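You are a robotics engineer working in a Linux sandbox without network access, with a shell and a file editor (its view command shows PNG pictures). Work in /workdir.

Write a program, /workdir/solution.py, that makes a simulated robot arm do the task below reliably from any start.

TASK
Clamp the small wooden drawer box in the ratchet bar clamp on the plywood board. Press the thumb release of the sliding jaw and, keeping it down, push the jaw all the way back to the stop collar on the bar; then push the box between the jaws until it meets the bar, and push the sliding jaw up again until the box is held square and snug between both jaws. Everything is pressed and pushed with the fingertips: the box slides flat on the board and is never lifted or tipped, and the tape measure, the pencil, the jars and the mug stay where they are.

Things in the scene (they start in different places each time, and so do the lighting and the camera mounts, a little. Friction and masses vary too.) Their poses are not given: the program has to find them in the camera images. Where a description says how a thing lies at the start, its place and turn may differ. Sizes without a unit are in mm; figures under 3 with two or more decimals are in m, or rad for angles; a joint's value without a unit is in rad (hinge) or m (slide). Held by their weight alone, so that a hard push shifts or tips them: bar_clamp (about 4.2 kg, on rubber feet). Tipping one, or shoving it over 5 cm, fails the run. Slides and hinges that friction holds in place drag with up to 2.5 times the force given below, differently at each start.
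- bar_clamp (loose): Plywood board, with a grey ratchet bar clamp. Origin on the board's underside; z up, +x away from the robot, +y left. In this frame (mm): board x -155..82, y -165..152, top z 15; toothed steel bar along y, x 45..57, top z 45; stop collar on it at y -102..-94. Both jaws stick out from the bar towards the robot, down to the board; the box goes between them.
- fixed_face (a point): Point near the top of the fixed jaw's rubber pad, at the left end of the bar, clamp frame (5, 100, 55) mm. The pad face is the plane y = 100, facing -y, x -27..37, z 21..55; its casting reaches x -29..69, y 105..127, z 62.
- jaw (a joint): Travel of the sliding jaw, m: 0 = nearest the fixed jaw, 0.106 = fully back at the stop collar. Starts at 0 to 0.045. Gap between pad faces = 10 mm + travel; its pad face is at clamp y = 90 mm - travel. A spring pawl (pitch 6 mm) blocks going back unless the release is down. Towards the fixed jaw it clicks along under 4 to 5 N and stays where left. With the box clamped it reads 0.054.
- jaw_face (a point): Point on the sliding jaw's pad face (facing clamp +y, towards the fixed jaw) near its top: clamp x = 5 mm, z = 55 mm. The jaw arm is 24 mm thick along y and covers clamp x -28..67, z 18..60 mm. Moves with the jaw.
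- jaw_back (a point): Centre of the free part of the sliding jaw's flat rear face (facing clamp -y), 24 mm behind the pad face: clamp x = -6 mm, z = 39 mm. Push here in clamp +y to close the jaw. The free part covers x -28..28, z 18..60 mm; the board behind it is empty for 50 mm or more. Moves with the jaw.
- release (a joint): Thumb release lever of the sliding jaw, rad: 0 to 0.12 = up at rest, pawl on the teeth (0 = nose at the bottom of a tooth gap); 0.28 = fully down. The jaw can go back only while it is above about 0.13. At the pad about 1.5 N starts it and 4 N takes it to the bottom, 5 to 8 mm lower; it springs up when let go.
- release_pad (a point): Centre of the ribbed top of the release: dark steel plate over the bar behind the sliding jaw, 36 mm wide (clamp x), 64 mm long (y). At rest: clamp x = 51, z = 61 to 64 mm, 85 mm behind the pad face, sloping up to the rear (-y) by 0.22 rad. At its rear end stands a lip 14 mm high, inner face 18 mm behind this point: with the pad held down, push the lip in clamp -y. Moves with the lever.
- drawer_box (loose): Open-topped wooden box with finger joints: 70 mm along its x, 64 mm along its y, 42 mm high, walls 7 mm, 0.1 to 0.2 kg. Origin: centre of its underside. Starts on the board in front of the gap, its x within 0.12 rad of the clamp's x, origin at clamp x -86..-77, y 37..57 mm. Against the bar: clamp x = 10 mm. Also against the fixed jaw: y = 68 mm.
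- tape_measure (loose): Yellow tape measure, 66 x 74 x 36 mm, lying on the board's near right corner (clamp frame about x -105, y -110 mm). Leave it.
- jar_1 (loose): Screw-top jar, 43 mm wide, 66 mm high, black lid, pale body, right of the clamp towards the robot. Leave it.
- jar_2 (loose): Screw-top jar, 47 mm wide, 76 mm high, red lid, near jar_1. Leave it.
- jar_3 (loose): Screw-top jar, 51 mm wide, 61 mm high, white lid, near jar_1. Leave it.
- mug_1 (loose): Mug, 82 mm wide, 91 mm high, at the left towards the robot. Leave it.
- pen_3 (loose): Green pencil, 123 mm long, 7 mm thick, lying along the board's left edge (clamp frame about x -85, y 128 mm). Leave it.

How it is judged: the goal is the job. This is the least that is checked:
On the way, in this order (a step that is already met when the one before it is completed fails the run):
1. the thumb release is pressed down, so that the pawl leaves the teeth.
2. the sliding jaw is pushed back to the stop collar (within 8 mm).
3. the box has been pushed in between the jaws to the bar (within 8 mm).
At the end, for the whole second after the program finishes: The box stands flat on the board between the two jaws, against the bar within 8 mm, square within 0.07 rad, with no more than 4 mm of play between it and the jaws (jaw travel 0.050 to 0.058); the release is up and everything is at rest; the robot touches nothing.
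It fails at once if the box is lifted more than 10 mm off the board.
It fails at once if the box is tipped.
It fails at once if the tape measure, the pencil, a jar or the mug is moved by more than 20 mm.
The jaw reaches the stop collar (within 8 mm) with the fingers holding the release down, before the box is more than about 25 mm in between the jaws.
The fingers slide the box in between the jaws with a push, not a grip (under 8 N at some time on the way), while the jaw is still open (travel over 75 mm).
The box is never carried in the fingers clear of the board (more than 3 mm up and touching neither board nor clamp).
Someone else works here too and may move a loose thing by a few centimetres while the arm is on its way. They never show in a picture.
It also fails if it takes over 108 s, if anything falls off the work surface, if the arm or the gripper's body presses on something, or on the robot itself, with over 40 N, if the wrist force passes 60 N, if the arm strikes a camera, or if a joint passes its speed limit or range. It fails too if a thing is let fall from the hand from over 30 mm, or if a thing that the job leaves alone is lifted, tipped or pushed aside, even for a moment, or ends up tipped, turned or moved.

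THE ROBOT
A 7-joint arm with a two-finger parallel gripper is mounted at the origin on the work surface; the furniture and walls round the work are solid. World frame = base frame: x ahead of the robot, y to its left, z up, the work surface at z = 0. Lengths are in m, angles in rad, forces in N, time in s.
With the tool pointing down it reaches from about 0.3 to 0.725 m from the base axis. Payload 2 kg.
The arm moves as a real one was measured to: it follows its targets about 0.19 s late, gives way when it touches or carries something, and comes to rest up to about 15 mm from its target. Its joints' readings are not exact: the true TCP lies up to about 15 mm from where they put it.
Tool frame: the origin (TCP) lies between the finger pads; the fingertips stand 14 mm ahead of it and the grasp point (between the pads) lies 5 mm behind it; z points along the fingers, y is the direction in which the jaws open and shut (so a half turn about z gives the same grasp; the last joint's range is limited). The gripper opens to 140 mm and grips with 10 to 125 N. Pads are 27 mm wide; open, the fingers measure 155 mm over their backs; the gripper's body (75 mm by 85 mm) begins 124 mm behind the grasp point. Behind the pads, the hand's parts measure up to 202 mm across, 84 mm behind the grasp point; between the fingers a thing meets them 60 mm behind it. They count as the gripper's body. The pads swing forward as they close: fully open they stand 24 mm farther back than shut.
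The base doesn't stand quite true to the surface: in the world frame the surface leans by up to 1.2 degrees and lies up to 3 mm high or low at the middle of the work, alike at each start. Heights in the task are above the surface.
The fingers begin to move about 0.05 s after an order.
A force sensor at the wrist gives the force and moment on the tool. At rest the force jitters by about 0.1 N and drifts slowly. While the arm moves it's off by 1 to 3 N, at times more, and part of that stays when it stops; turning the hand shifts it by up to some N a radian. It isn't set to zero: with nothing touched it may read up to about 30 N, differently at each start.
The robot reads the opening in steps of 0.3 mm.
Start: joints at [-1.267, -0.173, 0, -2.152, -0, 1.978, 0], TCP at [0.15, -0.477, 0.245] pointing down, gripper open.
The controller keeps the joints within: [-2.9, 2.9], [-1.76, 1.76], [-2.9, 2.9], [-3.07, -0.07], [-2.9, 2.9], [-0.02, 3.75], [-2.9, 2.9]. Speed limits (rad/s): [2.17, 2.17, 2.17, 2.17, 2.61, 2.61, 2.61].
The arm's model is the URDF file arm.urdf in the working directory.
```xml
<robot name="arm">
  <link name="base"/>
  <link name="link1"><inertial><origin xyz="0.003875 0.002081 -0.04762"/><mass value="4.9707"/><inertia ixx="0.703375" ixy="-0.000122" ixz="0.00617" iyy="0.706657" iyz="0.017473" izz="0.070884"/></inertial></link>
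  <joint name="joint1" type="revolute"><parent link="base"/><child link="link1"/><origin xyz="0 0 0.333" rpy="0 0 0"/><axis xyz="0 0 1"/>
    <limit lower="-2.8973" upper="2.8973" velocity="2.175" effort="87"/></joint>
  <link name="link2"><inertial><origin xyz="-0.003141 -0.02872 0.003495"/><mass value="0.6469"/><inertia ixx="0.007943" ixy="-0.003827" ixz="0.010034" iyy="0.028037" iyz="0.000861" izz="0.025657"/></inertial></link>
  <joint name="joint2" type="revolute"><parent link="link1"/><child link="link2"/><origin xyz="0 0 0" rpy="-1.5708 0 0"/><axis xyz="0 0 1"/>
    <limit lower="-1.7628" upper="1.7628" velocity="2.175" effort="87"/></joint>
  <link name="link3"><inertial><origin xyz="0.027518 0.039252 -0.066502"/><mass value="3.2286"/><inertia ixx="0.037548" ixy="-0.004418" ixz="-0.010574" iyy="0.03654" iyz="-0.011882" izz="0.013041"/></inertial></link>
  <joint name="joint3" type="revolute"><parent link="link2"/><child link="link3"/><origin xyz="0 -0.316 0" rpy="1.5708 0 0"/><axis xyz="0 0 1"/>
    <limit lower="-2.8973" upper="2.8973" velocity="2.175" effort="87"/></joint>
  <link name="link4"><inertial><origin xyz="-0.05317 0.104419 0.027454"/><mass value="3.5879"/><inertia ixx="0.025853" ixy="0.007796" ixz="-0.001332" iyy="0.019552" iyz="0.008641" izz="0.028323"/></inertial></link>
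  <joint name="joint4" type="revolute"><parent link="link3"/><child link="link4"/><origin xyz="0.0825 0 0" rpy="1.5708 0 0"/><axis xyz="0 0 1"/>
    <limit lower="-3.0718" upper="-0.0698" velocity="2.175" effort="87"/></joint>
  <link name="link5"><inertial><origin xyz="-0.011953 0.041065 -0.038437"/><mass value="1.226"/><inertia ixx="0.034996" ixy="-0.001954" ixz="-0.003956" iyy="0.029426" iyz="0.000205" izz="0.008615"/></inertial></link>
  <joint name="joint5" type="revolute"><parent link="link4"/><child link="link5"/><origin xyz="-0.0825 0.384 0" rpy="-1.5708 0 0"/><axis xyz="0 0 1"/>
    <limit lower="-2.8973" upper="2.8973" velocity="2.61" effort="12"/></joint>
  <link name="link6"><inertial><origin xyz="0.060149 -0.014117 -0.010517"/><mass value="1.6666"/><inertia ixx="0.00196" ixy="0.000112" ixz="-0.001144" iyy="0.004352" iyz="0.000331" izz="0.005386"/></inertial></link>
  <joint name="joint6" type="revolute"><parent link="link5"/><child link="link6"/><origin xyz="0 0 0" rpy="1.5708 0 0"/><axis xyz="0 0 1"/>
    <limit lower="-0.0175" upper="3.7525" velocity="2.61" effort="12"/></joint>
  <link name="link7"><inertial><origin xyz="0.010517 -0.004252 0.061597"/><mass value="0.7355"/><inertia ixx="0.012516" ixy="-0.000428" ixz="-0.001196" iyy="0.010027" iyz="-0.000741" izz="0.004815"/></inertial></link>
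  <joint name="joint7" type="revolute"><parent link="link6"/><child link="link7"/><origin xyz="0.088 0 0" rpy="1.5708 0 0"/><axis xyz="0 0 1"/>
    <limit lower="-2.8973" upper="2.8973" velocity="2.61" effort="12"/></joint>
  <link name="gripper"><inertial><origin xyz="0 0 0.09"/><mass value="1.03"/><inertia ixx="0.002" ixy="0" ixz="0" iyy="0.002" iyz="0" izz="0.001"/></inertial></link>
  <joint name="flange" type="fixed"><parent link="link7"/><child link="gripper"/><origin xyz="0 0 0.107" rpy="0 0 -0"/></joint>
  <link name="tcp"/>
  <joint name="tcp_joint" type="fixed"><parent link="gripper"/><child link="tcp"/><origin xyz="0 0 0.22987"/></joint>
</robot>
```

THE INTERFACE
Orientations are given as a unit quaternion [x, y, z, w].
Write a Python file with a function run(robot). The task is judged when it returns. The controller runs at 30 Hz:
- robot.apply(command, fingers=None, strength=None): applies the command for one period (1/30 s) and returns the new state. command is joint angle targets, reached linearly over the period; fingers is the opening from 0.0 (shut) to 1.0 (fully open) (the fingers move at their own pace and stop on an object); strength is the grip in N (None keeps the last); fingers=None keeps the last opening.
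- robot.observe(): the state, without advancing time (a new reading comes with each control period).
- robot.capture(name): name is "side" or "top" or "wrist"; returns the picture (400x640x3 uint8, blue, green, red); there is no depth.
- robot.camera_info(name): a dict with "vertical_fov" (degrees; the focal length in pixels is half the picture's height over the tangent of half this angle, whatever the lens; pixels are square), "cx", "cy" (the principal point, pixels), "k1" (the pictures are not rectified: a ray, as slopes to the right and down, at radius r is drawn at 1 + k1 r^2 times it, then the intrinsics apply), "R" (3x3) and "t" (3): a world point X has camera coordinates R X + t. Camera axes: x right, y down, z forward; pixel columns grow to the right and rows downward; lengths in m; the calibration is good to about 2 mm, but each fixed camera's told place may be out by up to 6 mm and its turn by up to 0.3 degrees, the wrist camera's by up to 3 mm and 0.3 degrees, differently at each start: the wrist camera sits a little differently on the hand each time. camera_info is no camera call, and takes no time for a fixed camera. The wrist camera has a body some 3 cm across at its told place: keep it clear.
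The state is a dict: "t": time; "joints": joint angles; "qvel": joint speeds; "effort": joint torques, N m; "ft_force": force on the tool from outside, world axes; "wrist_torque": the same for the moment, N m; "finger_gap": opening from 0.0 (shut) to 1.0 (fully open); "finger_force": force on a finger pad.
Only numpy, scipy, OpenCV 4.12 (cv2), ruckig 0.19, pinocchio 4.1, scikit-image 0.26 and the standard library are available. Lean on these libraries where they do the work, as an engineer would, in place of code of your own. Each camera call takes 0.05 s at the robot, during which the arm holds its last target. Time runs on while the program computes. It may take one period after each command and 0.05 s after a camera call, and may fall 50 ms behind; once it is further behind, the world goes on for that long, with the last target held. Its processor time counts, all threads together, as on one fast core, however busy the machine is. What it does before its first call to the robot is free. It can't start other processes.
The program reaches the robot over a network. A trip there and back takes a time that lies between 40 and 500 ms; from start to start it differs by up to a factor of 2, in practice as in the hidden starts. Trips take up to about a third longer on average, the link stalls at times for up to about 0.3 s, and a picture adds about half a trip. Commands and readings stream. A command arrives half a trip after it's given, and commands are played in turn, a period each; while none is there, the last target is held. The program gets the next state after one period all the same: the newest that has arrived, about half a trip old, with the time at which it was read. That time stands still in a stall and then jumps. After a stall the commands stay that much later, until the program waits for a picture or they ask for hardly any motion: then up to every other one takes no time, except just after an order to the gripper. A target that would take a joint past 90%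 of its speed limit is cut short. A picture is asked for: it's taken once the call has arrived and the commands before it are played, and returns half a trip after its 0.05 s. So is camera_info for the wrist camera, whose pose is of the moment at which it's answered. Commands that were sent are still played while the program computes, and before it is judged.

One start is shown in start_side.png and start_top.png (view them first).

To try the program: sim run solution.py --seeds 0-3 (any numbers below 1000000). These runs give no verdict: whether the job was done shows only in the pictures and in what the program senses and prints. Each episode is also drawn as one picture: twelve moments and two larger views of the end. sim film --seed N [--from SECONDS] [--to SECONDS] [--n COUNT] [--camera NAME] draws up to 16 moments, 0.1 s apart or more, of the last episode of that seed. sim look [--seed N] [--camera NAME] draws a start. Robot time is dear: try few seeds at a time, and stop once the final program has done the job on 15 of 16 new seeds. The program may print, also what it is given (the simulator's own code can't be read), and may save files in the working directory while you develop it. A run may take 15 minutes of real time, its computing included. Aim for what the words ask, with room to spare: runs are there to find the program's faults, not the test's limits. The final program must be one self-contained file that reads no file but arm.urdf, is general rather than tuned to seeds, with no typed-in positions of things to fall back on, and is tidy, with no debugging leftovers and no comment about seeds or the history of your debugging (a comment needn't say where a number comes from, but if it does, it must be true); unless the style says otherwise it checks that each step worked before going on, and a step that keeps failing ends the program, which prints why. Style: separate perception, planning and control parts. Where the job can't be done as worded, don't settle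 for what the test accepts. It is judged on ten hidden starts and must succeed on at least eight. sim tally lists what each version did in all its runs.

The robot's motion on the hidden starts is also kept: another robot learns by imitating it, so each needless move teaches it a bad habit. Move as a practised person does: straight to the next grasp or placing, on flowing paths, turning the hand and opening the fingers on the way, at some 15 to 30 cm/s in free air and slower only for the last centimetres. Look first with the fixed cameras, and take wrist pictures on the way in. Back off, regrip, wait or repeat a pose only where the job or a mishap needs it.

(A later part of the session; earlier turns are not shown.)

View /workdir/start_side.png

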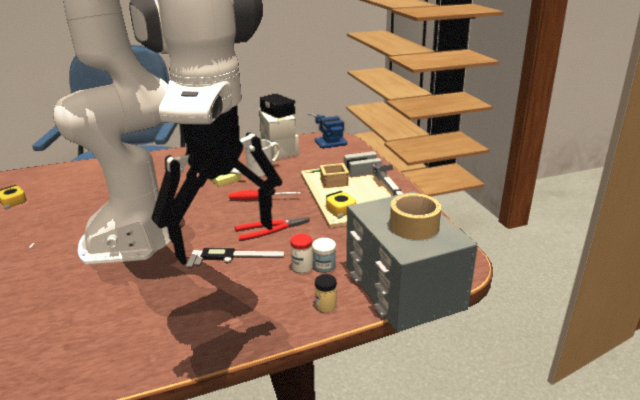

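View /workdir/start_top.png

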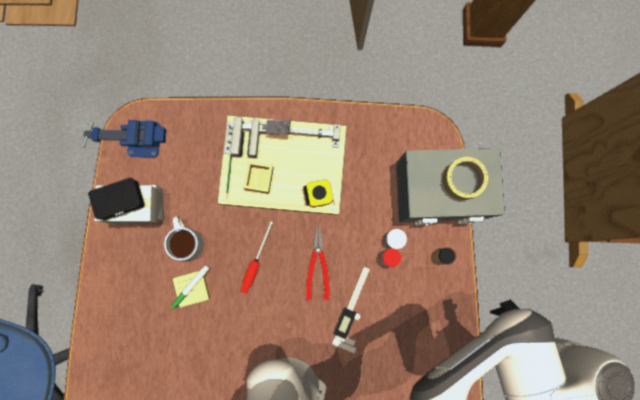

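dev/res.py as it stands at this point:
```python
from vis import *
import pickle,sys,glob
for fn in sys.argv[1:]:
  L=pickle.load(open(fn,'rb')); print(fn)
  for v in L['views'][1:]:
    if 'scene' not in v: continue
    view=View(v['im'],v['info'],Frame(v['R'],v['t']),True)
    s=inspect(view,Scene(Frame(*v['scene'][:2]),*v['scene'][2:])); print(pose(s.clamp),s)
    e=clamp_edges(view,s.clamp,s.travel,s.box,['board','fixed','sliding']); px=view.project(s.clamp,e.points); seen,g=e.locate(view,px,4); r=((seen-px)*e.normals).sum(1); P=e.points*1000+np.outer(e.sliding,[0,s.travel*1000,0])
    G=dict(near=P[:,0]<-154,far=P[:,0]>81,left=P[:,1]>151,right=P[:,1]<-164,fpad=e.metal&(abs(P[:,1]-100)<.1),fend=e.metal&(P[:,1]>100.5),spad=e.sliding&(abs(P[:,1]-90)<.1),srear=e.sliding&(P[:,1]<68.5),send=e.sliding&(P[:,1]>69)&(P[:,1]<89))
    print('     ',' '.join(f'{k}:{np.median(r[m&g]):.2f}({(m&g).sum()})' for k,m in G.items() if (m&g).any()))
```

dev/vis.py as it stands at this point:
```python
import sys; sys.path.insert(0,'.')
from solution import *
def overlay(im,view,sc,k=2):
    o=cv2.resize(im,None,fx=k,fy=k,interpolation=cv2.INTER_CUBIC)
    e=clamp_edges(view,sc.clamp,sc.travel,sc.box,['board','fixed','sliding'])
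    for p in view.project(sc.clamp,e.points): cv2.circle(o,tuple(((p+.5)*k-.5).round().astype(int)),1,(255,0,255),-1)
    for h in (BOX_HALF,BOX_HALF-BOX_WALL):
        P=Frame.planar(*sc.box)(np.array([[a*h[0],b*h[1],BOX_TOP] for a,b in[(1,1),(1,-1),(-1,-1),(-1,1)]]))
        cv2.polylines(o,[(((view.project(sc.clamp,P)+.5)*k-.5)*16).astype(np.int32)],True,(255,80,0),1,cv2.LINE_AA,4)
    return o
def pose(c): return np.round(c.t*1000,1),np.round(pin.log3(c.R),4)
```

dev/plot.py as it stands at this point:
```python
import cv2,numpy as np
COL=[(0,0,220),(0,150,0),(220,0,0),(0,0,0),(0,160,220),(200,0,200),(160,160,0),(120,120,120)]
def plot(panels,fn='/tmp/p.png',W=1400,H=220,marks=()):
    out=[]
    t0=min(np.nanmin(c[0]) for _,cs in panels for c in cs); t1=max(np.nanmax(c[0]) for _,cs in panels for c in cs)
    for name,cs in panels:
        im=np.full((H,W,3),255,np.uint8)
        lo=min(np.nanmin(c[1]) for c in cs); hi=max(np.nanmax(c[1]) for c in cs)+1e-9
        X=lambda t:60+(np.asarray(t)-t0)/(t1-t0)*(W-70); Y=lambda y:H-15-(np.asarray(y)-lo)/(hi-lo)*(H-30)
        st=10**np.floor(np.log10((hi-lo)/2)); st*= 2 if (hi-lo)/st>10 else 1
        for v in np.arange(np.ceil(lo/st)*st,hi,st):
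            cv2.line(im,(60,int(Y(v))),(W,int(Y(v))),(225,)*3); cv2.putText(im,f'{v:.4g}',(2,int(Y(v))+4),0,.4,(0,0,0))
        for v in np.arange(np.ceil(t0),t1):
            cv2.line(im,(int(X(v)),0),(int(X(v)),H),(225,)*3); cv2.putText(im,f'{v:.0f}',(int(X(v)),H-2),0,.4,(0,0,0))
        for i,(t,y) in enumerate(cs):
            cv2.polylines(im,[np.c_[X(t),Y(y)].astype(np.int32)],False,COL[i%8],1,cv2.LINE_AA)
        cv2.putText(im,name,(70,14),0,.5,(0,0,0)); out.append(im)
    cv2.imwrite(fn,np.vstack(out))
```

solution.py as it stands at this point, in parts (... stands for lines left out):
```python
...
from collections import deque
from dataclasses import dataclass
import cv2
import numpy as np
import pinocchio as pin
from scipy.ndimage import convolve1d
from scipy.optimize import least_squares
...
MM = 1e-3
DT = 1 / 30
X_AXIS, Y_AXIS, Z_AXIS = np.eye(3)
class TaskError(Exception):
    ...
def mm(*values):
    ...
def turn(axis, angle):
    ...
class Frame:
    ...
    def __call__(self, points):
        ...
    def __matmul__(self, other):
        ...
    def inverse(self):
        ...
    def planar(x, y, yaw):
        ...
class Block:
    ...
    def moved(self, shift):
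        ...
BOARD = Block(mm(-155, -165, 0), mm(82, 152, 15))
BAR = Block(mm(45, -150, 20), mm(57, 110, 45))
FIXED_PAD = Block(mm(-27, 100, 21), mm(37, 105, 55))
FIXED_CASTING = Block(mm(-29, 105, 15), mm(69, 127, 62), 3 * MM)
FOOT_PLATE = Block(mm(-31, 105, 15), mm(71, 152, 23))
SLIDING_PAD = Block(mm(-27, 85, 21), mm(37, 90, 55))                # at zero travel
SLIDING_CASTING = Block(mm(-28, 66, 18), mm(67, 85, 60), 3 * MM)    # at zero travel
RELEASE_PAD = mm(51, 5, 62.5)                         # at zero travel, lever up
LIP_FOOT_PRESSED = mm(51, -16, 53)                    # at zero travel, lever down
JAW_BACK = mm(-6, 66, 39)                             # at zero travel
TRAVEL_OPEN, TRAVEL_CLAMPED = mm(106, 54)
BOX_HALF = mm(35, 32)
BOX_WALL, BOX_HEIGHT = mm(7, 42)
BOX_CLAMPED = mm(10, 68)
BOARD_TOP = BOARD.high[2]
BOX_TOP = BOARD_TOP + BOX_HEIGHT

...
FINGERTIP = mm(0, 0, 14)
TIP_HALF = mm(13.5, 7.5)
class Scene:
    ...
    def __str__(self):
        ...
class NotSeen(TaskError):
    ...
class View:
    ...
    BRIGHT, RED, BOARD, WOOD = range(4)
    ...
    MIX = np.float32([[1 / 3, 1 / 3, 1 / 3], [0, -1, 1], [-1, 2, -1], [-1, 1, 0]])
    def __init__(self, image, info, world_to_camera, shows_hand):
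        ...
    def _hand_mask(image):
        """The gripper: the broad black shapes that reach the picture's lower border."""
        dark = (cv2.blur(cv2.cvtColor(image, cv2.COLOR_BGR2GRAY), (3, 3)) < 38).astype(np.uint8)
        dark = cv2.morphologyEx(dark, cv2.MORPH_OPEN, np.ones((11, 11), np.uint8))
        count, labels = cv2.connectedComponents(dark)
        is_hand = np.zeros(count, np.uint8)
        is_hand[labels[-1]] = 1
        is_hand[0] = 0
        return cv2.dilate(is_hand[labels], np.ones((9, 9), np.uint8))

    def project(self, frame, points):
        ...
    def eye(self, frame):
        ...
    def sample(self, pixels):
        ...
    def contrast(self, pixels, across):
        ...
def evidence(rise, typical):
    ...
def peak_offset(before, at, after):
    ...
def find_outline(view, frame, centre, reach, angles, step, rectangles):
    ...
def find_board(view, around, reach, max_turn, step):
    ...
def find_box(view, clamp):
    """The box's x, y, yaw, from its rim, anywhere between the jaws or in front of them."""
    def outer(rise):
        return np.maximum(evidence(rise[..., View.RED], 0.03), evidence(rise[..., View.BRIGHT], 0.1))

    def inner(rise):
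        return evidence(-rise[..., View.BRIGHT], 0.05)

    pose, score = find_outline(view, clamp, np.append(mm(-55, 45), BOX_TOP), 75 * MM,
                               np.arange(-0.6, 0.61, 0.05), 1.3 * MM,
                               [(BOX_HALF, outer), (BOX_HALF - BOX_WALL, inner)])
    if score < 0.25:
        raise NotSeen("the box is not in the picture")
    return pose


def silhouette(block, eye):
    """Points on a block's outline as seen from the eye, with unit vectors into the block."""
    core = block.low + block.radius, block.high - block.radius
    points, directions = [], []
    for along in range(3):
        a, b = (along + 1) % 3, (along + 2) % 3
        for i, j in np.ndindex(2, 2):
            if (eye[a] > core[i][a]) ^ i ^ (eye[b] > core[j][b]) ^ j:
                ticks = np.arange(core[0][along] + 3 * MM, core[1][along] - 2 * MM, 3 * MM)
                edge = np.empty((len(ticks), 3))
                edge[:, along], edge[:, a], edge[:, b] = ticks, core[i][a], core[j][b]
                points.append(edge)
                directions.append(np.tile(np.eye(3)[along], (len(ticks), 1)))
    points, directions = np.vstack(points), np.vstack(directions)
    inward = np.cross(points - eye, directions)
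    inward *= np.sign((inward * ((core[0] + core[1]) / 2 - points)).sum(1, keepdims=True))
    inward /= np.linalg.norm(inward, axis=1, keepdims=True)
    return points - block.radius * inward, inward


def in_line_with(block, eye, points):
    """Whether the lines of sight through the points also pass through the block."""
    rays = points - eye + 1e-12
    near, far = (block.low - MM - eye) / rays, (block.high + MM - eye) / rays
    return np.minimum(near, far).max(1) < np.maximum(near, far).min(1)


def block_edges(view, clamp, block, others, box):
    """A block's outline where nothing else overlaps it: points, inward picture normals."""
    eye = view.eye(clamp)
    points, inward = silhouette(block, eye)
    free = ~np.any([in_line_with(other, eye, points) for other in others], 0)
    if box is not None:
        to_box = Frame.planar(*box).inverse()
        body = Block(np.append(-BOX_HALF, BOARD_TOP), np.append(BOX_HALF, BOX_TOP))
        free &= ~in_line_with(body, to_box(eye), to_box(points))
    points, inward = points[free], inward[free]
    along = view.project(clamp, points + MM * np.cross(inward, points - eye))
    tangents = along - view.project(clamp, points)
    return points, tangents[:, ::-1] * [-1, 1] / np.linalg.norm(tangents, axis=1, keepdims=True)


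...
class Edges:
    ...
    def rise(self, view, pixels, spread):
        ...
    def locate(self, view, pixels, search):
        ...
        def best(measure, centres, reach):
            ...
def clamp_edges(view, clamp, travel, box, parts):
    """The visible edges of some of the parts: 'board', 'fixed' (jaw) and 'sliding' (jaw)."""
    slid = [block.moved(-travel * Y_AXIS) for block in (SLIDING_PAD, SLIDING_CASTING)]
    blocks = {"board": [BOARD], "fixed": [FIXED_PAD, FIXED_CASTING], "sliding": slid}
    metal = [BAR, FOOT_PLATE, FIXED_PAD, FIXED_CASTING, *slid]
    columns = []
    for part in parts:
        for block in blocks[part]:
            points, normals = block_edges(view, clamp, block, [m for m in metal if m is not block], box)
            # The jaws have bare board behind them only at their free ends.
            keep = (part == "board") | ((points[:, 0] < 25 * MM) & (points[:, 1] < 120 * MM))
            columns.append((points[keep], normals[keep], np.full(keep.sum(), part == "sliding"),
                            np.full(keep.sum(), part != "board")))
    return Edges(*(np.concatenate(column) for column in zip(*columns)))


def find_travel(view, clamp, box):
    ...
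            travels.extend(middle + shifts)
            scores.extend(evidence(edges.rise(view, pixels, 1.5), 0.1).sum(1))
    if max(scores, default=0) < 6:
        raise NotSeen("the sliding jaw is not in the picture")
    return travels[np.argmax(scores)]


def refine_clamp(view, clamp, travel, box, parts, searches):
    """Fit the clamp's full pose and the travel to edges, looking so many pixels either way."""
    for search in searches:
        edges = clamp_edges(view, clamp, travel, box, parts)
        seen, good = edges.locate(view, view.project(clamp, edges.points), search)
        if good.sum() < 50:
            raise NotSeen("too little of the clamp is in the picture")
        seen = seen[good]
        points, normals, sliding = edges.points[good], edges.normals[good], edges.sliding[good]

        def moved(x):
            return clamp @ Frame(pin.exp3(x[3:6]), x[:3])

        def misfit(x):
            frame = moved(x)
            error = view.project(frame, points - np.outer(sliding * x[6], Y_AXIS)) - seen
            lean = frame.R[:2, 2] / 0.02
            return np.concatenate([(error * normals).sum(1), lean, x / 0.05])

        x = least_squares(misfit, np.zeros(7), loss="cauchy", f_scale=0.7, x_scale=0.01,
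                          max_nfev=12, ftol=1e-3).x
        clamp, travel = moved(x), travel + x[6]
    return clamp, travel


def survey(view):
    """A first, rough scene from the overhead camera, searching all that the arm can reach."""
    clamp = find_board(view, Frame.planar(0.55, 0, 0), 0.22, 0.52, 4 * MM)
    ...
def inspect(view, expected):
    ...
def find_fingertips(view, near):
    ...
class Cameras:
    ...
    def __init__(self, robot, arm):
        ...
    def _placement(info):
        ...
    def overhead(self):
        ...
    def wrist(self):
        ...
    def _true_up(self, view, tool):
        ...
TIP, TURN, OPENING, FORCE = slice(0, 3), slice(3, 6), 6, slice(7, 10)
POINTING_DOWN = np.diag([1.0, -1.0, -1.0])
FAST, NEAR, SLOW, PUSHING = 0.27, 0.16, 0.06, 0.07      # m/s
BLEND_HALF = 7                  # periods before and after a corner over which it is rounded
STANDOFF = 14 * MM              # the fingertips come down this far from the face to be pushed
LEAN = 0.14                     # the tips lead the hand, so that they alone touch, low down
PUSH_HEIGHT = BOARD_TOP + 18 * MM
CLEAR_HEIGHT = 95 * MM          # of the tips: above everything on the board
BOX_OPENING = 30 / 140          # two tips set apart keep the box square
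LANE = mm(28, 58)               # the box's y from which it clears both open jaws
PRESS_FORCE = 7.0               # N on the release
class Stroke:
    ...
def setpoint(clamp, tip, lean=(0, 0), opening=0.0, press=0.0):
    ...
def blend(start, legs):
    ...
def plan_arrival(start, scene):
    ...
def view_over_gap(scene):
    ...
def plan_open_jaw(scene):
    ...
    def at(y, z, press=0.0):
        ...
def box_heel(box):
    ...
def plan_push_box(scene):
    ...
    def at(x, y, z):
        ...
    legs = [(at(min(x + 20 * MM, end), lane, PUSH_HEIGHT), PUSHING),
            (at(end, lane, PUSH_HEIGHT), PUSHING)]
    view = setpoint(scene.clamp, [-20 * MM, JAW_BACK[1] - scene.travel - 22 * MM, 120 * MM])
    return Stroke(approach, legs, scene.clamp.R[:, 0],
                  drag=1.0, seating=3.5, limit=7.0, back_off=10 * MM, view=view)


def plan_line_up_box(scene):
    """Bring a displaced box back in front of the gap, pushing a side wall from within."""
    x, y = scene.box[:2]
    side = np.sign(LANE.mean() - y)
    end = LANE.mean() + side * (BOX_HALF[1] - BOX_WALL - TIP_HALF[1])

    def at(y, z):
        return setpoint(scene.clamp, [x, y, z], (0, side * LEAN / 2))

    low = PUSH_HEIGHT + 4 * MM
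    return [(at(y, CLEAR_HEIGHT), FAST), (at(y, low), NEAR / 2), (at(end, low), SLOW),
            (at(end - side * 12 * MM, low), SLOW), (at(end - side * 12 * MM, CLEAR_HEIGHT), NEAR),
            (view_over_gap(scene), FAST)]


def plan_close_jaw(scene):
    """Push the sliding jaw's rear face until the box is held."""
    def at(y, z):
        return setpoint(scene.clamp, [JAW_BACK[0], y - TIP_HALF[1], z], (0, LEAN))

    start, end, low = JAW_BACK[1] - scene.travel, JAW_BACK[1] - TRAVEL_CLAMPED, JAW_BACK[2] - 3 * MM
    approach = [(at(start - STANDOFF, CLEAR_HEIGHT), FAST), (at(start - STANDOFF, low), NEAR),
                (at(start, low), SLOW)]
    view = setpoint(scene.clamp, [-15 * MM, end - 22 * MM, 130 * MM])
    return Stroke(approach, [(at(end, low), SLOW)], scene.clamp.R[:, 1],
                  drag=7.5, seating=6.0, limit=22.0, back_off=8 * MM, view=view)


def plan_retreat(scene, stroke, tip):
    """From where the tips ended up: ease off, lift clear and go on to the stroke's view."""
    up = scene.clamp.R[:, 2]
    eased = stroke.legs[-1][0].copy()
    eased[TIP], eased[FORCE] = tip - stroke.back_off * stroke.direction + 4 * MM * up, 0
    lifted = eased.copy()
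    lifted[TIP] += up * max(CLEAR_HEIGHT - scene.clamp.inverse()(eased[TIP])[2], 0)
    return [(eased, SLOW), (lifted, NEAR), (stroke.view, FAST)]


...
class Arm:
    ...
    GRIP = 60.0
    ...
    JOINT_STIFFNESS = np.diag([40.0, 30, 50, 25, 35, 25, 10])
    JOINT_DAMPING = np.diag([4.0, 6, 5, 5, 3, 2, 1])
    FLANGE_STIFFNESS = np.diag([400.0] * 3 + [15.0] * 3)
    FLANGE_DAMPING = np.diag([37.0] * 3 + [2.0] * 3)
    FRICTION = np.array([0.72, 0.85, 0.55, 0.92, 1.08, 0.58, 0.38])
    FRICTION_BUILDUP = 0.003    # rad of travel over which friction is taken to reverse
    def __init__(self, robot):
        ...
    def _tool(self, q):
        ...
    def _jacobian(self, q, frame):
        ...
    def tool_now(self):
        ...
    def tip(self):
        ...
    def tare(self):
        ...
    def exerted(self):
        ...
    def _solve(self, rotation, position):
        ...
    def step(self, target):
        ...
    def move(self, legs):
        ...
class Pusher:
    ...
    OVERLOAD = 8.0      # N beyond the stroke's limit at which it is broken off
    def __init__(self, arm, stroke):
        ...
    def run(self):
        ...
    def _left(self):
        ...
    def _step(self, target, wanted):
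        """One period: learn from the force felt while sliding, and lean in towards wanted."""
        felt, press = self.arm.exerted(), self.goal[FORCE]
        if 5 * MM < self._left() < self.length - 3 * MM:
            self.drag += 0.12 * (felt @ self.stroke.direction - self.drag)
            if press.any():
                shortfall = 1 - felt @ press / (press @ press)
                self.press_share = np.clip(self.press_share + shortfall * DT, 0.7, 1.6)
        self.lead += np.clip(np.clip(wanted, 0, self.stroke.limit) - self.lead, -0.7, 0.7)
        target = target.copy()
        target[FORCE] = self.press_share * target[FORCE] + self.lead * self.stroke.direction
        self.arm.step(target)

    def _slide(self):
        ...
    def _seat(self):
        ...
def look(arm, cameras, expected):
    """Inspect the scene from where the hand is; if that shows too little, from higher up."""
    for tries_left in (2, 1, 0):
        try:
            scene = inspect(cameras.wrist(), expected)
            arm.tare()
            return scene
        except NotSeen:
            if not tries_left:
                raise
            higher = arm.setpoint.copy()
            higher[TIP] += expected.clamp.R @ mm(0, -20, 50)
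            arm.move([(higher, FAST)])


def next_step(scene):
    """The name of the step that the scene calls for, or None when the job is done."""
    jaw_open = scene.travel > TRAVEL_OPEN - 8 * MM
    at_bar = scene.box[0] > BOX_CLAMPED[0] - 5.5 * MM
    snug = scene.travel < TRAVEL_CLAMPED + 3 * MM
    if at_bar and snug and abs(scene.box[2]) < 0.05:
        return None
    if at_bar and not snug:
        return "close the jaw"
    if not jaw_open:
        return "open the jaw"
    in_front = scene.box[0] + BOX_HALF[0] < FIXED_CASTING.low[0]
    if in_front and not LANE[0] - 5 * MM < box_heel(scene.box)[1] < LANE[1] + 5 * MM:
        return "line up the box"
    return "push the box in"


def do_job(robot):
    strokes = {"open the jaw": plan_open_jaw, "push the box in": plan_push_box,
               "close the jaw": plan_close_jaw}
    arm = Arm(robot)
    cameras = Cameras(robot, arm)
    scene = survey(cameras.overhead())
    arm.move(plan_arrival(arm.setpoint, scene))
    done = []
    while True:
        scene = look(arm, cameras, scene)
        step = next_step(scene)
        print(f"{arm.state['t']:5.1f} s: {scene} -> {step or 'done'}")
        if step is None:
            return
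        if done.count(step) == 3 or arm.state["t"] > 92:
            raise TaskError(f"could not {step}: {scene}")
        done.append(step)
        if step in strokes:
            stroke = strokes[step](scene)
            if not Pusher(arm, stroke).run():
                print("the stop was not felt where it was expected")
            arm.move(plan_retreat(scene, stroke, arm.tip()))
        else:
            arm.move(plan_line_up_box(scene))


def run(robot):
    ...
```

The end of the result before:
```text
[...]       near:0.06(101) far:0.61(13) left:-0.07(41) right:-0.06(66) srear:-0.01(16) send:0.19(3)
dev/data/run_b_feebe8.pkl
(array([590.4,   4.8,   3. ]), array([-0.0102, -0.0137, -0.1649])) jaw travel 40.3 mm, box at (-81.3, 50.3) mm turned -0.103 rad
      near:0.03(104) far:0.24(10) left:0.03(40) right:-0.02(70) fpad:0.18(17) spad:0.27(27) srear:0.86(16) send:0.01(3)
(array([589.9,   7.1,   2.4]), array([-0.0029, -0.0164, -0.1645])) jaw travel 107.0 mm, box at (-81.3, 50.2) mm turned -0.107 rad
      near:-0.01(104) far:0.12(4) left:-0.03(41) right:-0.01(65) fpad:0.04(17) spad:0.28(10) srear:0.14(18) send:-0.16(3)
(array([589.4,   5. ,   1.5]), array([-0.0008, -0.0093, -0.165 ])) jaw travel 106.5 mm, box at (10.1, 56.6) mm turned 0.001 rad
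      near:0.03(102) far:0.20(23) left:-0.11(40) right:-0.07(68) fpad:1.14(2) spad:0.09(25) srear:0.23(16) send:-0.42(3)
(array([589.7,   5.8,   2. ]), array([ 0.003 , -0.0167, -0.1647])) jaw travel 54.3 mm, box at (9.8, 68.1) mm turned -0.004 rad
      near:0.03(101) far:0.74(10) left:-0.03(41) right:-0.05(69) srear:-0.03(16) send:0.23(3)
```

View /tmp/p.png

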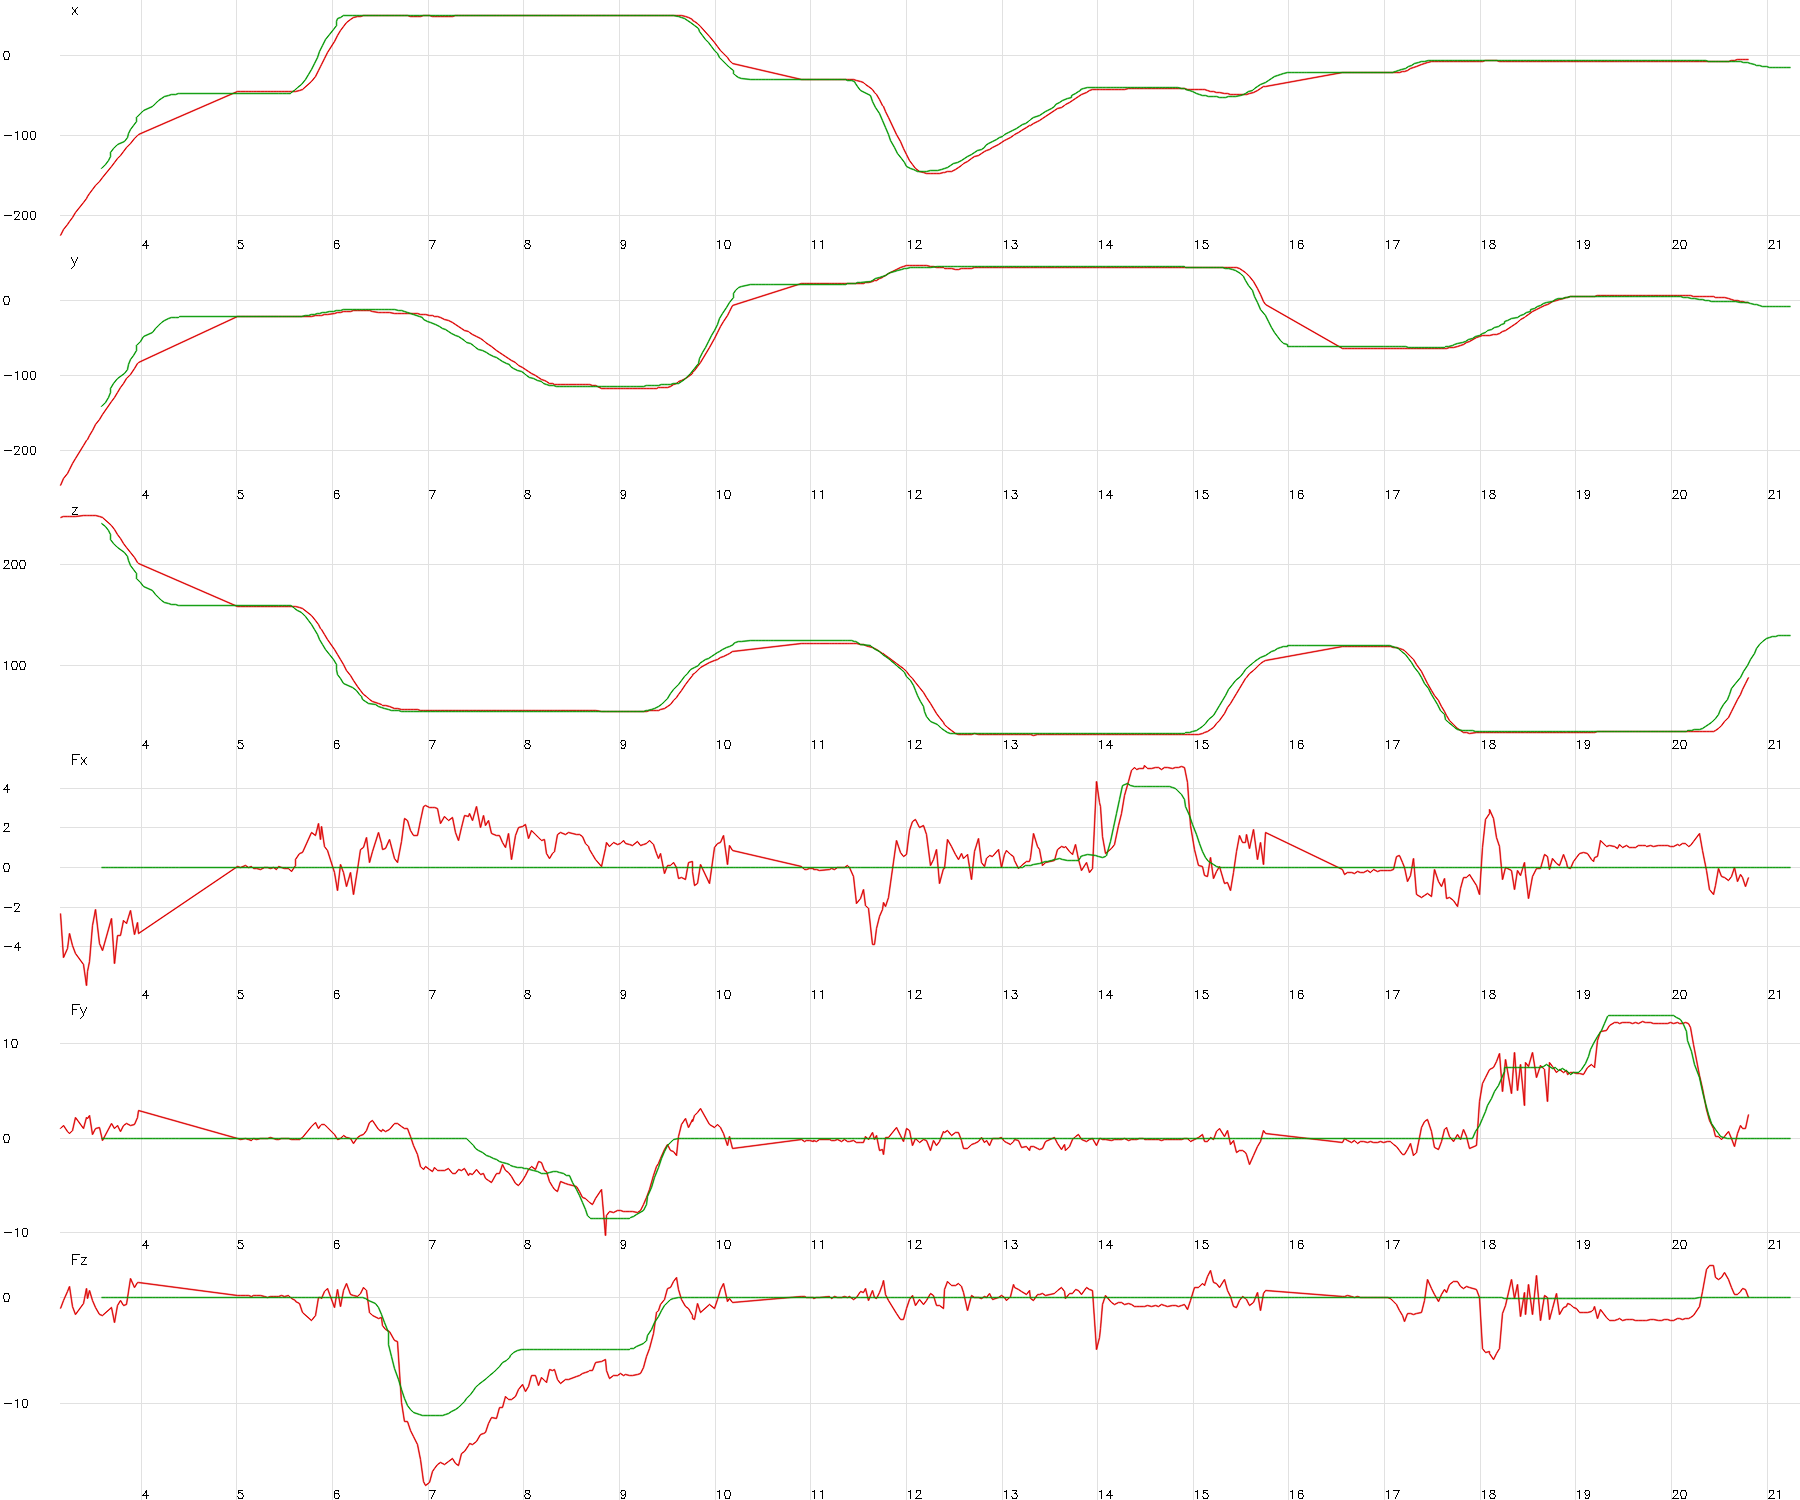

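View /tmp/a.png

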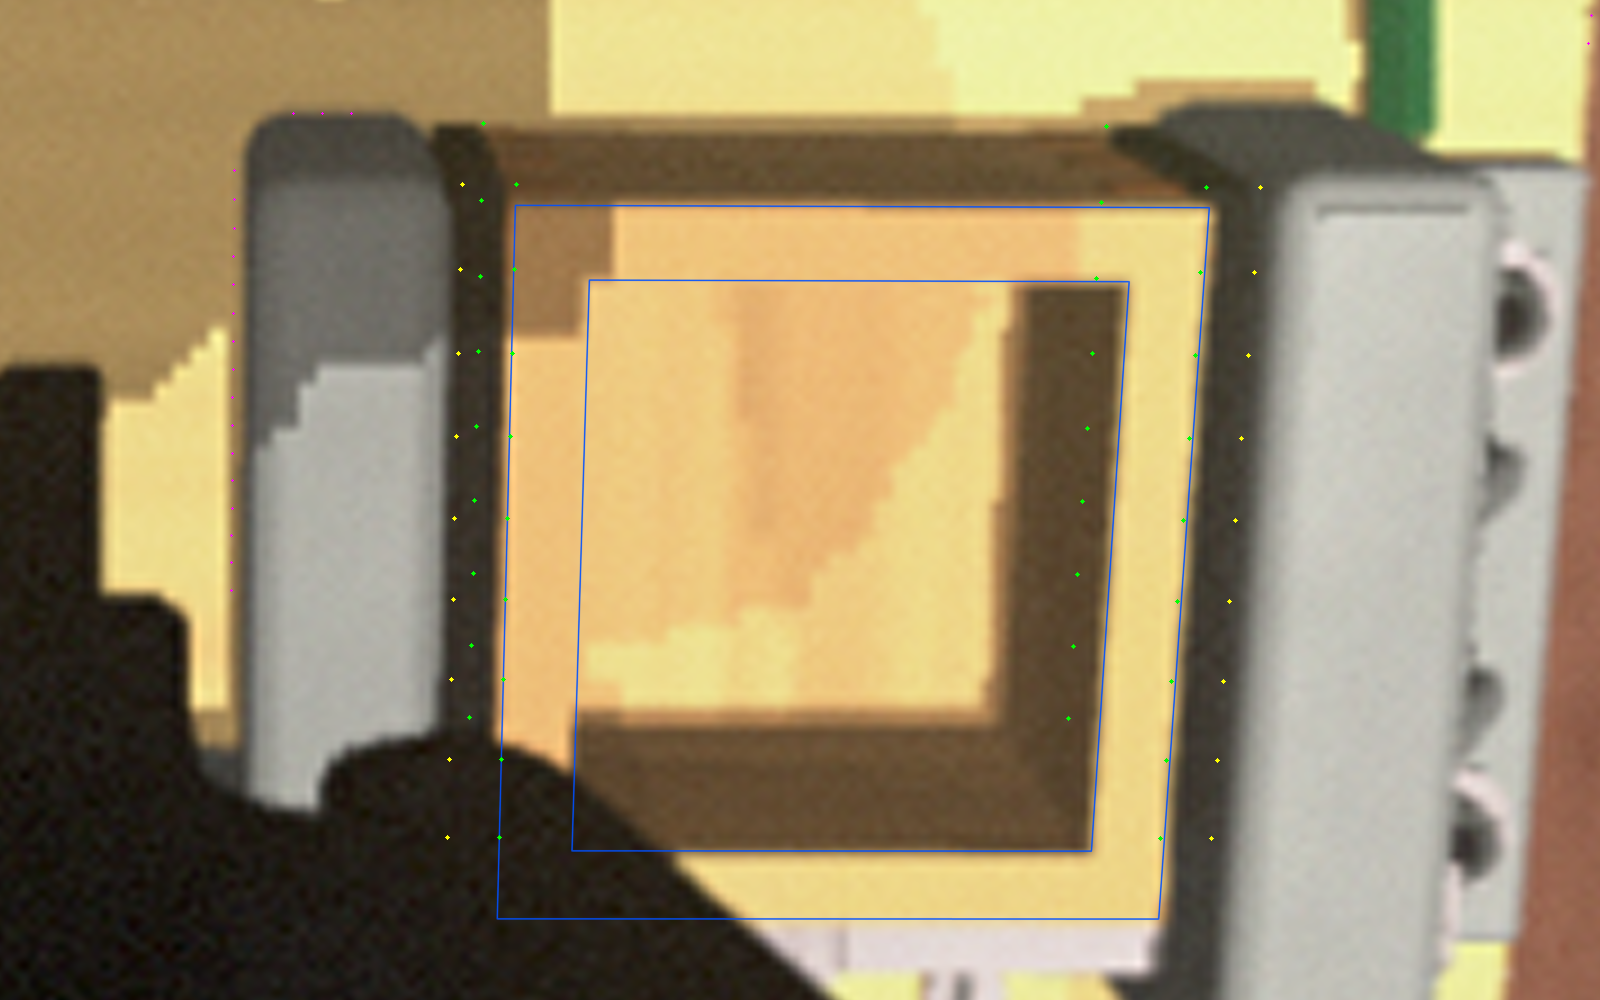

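```bash
cd /workdir; python3 - <<'EOF'
s=open('solution.py').read()
def rep(a,b):
    global s
    assert s.count(a)==1,a
    s=s.replace(a,b)
rep('''        dark = (cv2.blur(cv2.cvtColor(image, cv2.COLOR_BGR2GRAY), (3, 3)) < 38).astype(np.uint8)
''','''        grey = cv2.blur(cv2.cvtColor(image, cv2.COLOR_BGR2GRAY), (3, 3))
        dark = (grey < 1.5 * np.median(grey[-40:]) + 8).astype(np.uint8)
''')
a=s.index("    pose, score = find_outline(view, clamp, np.append"); b=s.index("def silhouette")
s=s[:a]+'''    rim = [(BOX_HALF, outer), (BOX_HALF - BOX_WALL, inner)]
    pose, _ = find_outline(view, clamp, np.append(mm(-55, 45), BOX_TOP), 75 * MM,
                           np.linspace(-0.6, 0.6, 25), 1.3 * MM, rim)
    pose, score = find_outline(view, clamp, np.append(pose[:2], BOX_TOP), 4 * MM,
                               pose[2] + np.linspace(-0.05, 0.05, 7), 0.8 * MM, rim)
    if score < 0.25:
        raise NotSeen("the box is not in the picture")
    return pose


'''+s[b:]
a=s.index("def in_line_with"); b=s.index("    points, inward = points[free]")
s=s[:a]+'''def meets(block, eye, points):
    """How far along each line of sight it enters the block: 1 is at the point, inf never."""
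    rays = points - eye + 1e-12
    near, far = (block.low - MM - eye) / rays, (block.high + MM - eye) / rays
    enter, leave = np.minimum(near, far).max(1), np.maximum(near, far).min(1)
    return np.where(enter < leave, enter, np.inf)


def block_edges(view, clamp, block, metal, box):
    """A block's outline, less what overlaps other metal or hides behind the box.

    Returns points and their normals in the picture, pointing inwards.
    """
    eye = view.eye(clamp)
    points, inward = silhouette(block, eye)
    free = np.all([np.isinf(meets(other, eye, points)) for other in metal if other is not block], 0)
    if box is not None:
        to_box = Frame.planar(*box).inverse()
        body = Block(np.append(-BOX_HALF, BOARD_TOP), np.append(BOX_HALF, BOX_TOP))
        free &= meets(body, to_box(eye), to_box(points)) > 0.98
'''+s[b:]
rep("[m for m in metal if m is not block], box)","metal, box)")
rep('''        if good.sum() < 50:
            raise NotSeen("too little of the clamp is in the picture")
        seen = seen[good]
        points, normals, sliding = edges.points[good], edges.normals[good], edges.sliding[good]
''','''        seen, points, normals, sliding = (part[good] for part in
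                                          (seen, edges.points, edges.normals, edges.sliding))
        check_board_sides(points)
''')
rep('''        x = least_squares(misfit, np.zeros(7), loss="cauchy", f_scale=0.7, x_scale=0.01,
                          max_nfev=12, ftol=1e-3).x
        clamp, travel = moved(x), travel + x[6]
''','''        fit = least_squares(misfit, np.zeros(7), loss="cauchy", f_scale=0.7, x_scale=0.01,
                            max_nfev=15, ftol=1e-3)
        clamp, travel = moved(fit.x), travel + fit.x[6]
    check_board_sides(points[np.abs(fit.fun[:len(points)]) < 1.0])
''')
rep('''def refine_clamp(''','''def check_board_sides(points):
    """A trustworthy fit rests on the board's near, right and left sides."""
    sides = points[:, :2] < BOARD.low[:2] + MM, points[:, 1:2] > BOARD.high[1] - MM
    if np.hstack(sides).sum(0).min() < 15:
        raise NotSeen("too little of the board is in the picture")


def refine_clamp(''')
a=s.index("def plan_line_up_box"); b=s.index("def plan_close_jaw")
s=s[:a]+'''def plan_shift_box(scene, target):
    """Slide a displaced box to the target x, y by pushing its walls from within."""
    shift = target - scene.box[:2]
    sides = np.sign(shift) * (np.abs(shift) > 3 * MM)
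    slack = sides * (BOX_HALF - BOX_WALL - TIP_HALF)

    def at(place, z):
        return setpoint(scene.clamp, [*place, z], sides * LEAN / 2)

    start, low = scene.box[:2], PUSH_HEIGHT + 4 * MM
    return [(at(start, CLEAR_HEIGHT), FAST), (at(start, low), NEAR / 2),
            (at(start + slack, low), SLOW), (at(target + slack, low), SLOW),
            (at(target + 0.3 * slack, low), SLOW), (at(target + 0.3 * slack, CLEAR_HEIGHT), NEAR),
            (view_over_gap(scene), FAST)]


def plan_line_up_box(scene):
    """Bring a displaced box back in front of the gap, clear of the jaws' ends."""
    x = min(scene.box[0], JAW_ENDS - BOX_HALF[0] - 12 * MM)
    return plan_shift_box(scene, np.array([x, LANE.mean()]))


'''+s[b:]
rep("TRAVEL_OPEN, TRAVEL_CLAMPED =","JAW_ENDS = FIXED_CASTING.low[0]\nTRAVEL_OPEN, TRAVEL_CLAMPED =")
rep("tip - stroke.back_off * stroke.direction + 4 * MM * up, 0","tip - stroke.back_off * stroke.direction, 0")
rep('''        if 5 * MM < self._left() < self.length - 3 * MM:
''','''        down = self.arm.tip()[2] < self.goal[TIP][2] + 7 * MM
        if down and 5 * MM < self._left() < self.length - 3 * MM:
''')
rep("0.7, 1.6)","0.6, 1.6)")
rep("expected.clamp.R @ mm(0, -20, 50)","expected.clamp.R @ mm(-15, -20, 60)")
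a=s.index("def next_step"); b=s.index("def do_job")
s=s[:a]+'''def next_step(scene):
    """The name of the step that the scene calls for, or None when the job is done."""
    x, y, yaw = scene.box
    jaw_open = scene.travel > TRAVEL_OPEN - 6 * MM
    snug = scene.travel < TRAVEL_CLAMPED + 3 * MM
    at_bar = x > BOX_CLAMPED[0] - 5.5 * MM
    if at_bar and snug and abs(yaw) < 0.05:
        return None
    if at_bar and not snug and abs(yaw) < 0.15:
        return "close the jaw"
    depth = x + BOX_HALF @ np.abs([np.cos(yaw), np.sin(yaw)]) - JAW_ENDS
    if not jaw_open:
        in_jaws_way = depth > -1 * MM and y < JAW_BACK[1] - scene.travel
        return "line up the box" if in_jaws_way else "open the jaw"
    in_lane = LANE[0] - 5 * MM < box_heel(scene.box)[1] < LANE[1] + 5 * MM
    return "push the box in" if in_lane or depth > 10 * MM else "line up the box"


'''+s[b:]
open('solution.py','w').write(s)
EOF
python3 dev/res.py dev/data/run_[ab]_* | grep -v near
cat > dev/cmd.py <<'EOF'
from vis import *; from plot import plot
import pickle
L=pickle.load(open(sys.argv[1],'rb')); S=L['steps']; t=np.arange(len(S))/30
C=np.array([s['cmd'] for s in S]);Q=np.array([s['q'] for s in S]);M=np.array([s['s']['joints'] for s in S])
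plot([(str(j),[(t,C[:,j]),(t,Q[:,j]),(t-.45,M[:,j])]) for j in range(7)],W=1800); print(abs(np.diff(C,axis=0)).max(0)*30)
EOF
python3 dev/cmd.py dev/data/run_b_e89f60.pkl
```

View /tmp/p.png

```text
dev/data/run_a_654fc6.pkl
(array([656. ,  60.3,   4.3]), array([-0.0177, -0.0188,  0.0924])) jaw travel 22.9 mm, box at (-78.3, 41.1) mm turned -0.016 rad
(array([655.2,  62.3,   4.5]), array([-0.0089, -0.02  ,  0.0947])) jaw travel 106.7 mm, box at (-78.0, 41.6) mm turned -0.010 rad
(array([655.2,  60.7,   3.1]), array([-0.0196, -0.0154,  0.0953])) jaw travel 107.7 mm, box at (9.8, 42.7) mm turned -0.003 rad
(array([655.4,  59. ,   2.8]), array([-0.009 , -0.0151,  0.0903])) jaw travel 54.2 mm, box at (9.8, 68.0) mm turned -0.001 rad
dev/data/run_b_928355.pkl
(array([621.8,  50.8,   5.1]), array([-0.0113, -0.0217,  0.0134])) jaw travel 14.2 mm, box at (-85.6, 45.0) mm turned -0.093 rad
(array([621.1,  52.6,   4.8]), array([-0.0059, -0.021 ,  0.0147])) jaw travel 106.5 mm, box at (-85.7, 44.9) mm turned -0.084 rad
(array([620.8,  50.8,   3.1]), array([-0.006 , -0.0134,  0.0142])) jaw travel 106.4 mm, box at (10.2, 49.4) mm turned -0.000 rad
(array([621.2,  50.3,   3.5]), array([-0.0067, -0.017 ,  0.0103])) jaw travel 54.3 mm, box at (9.7, 67.9) mm turned -0.001 rad
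dev/data/run_b_e89f60.pkl
(array([651.8,  88.1,   0.9]), array([-0.0058, -0.019 , -0.0191])) jaw travel 17.4 mm, box at (-80.5, 45.8) mm turned 0.036 rad
(array([651.1,  89.3,   1. ]), array([-0.0026, -0.0203, -0.0172])) jaw travel 106.6 mm, box at (-80.5, 45.8) mm turned 0.045 rad
(array([6.516e+02, 8.820e+01, 2.000e-01]), array([-0.0158, -0.0131, -0.0171])) jaw travel 107.6 mm, box at (9.4, 45.0) mm turned 0.001 rad
(array([ 6.516e+02,  8.740e+01, -3.000e-01]), array([-0.0137, -0.0179, -0.021 ])) jaw travel 55.3 mm, box at (9.8, 67.1) mm turned -0.002 rad
dev/data/run_b_edba3e.pkl
(array([606.3,  64.7,   4.4]), array([-0.004 , -0.0204,  0.1465])) jaw travel 7.4 mm, box at (-83.6, 45.1) mm turned -0.012 rad
(array([605.6,  66.3,   4.1]), array([-0.0043, -0.022 ,  0.1487])) jaw travel 106.4 mm, box at (-83.7, 44.9) mm turned -0.013 rad
(array([605.4,  64.7,   1.9]), array([-0.0085, -0.0113,  0.1475])) jaw travel 106.5 mm, box at (9.9, 47.2) mm turned 0.001 rad
(array([605.3,  65.4,   2.6]), array([-0.0056, -0.0178,  0.1472])) jaw travel 54.3 mm, box at (10.0, 67.9) mm turned -0.004 rad
dev/data/run_b_feebe8.pkl
(array([590.4,   4.9,   3. ]), array([-0.0105, -0.0136, -0.1648])) jaw travel 40.3 mm, box at (-81.2, 50.3) mm turned -0.107 rad
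(array([589.9,   7.1,   2.4]), array([-0.0032, -0.0162, -0.1645])) jaw travel 107.1 mm, box at (-81.2, 50.2) mm turned -0.106 rad
(array([589.4,   4.9,   1.5]), array([-0.0006, -0.0091, -0.1651])) jaw travel 106.5 mm, box at (10.1, 56.7) mm turned 0.002 rad
(array([589.7,   6. ,   2. ]), array([ 0.0004, -0.0166, -0.1643])) jaw travel 54.5 mm, box at (9.9, 67.8) mm turned -0.005 rad
[0.56241169 1.67971493 0.45731664 1.8820426  1.9698801  1.2105886
 1.61827652]
```

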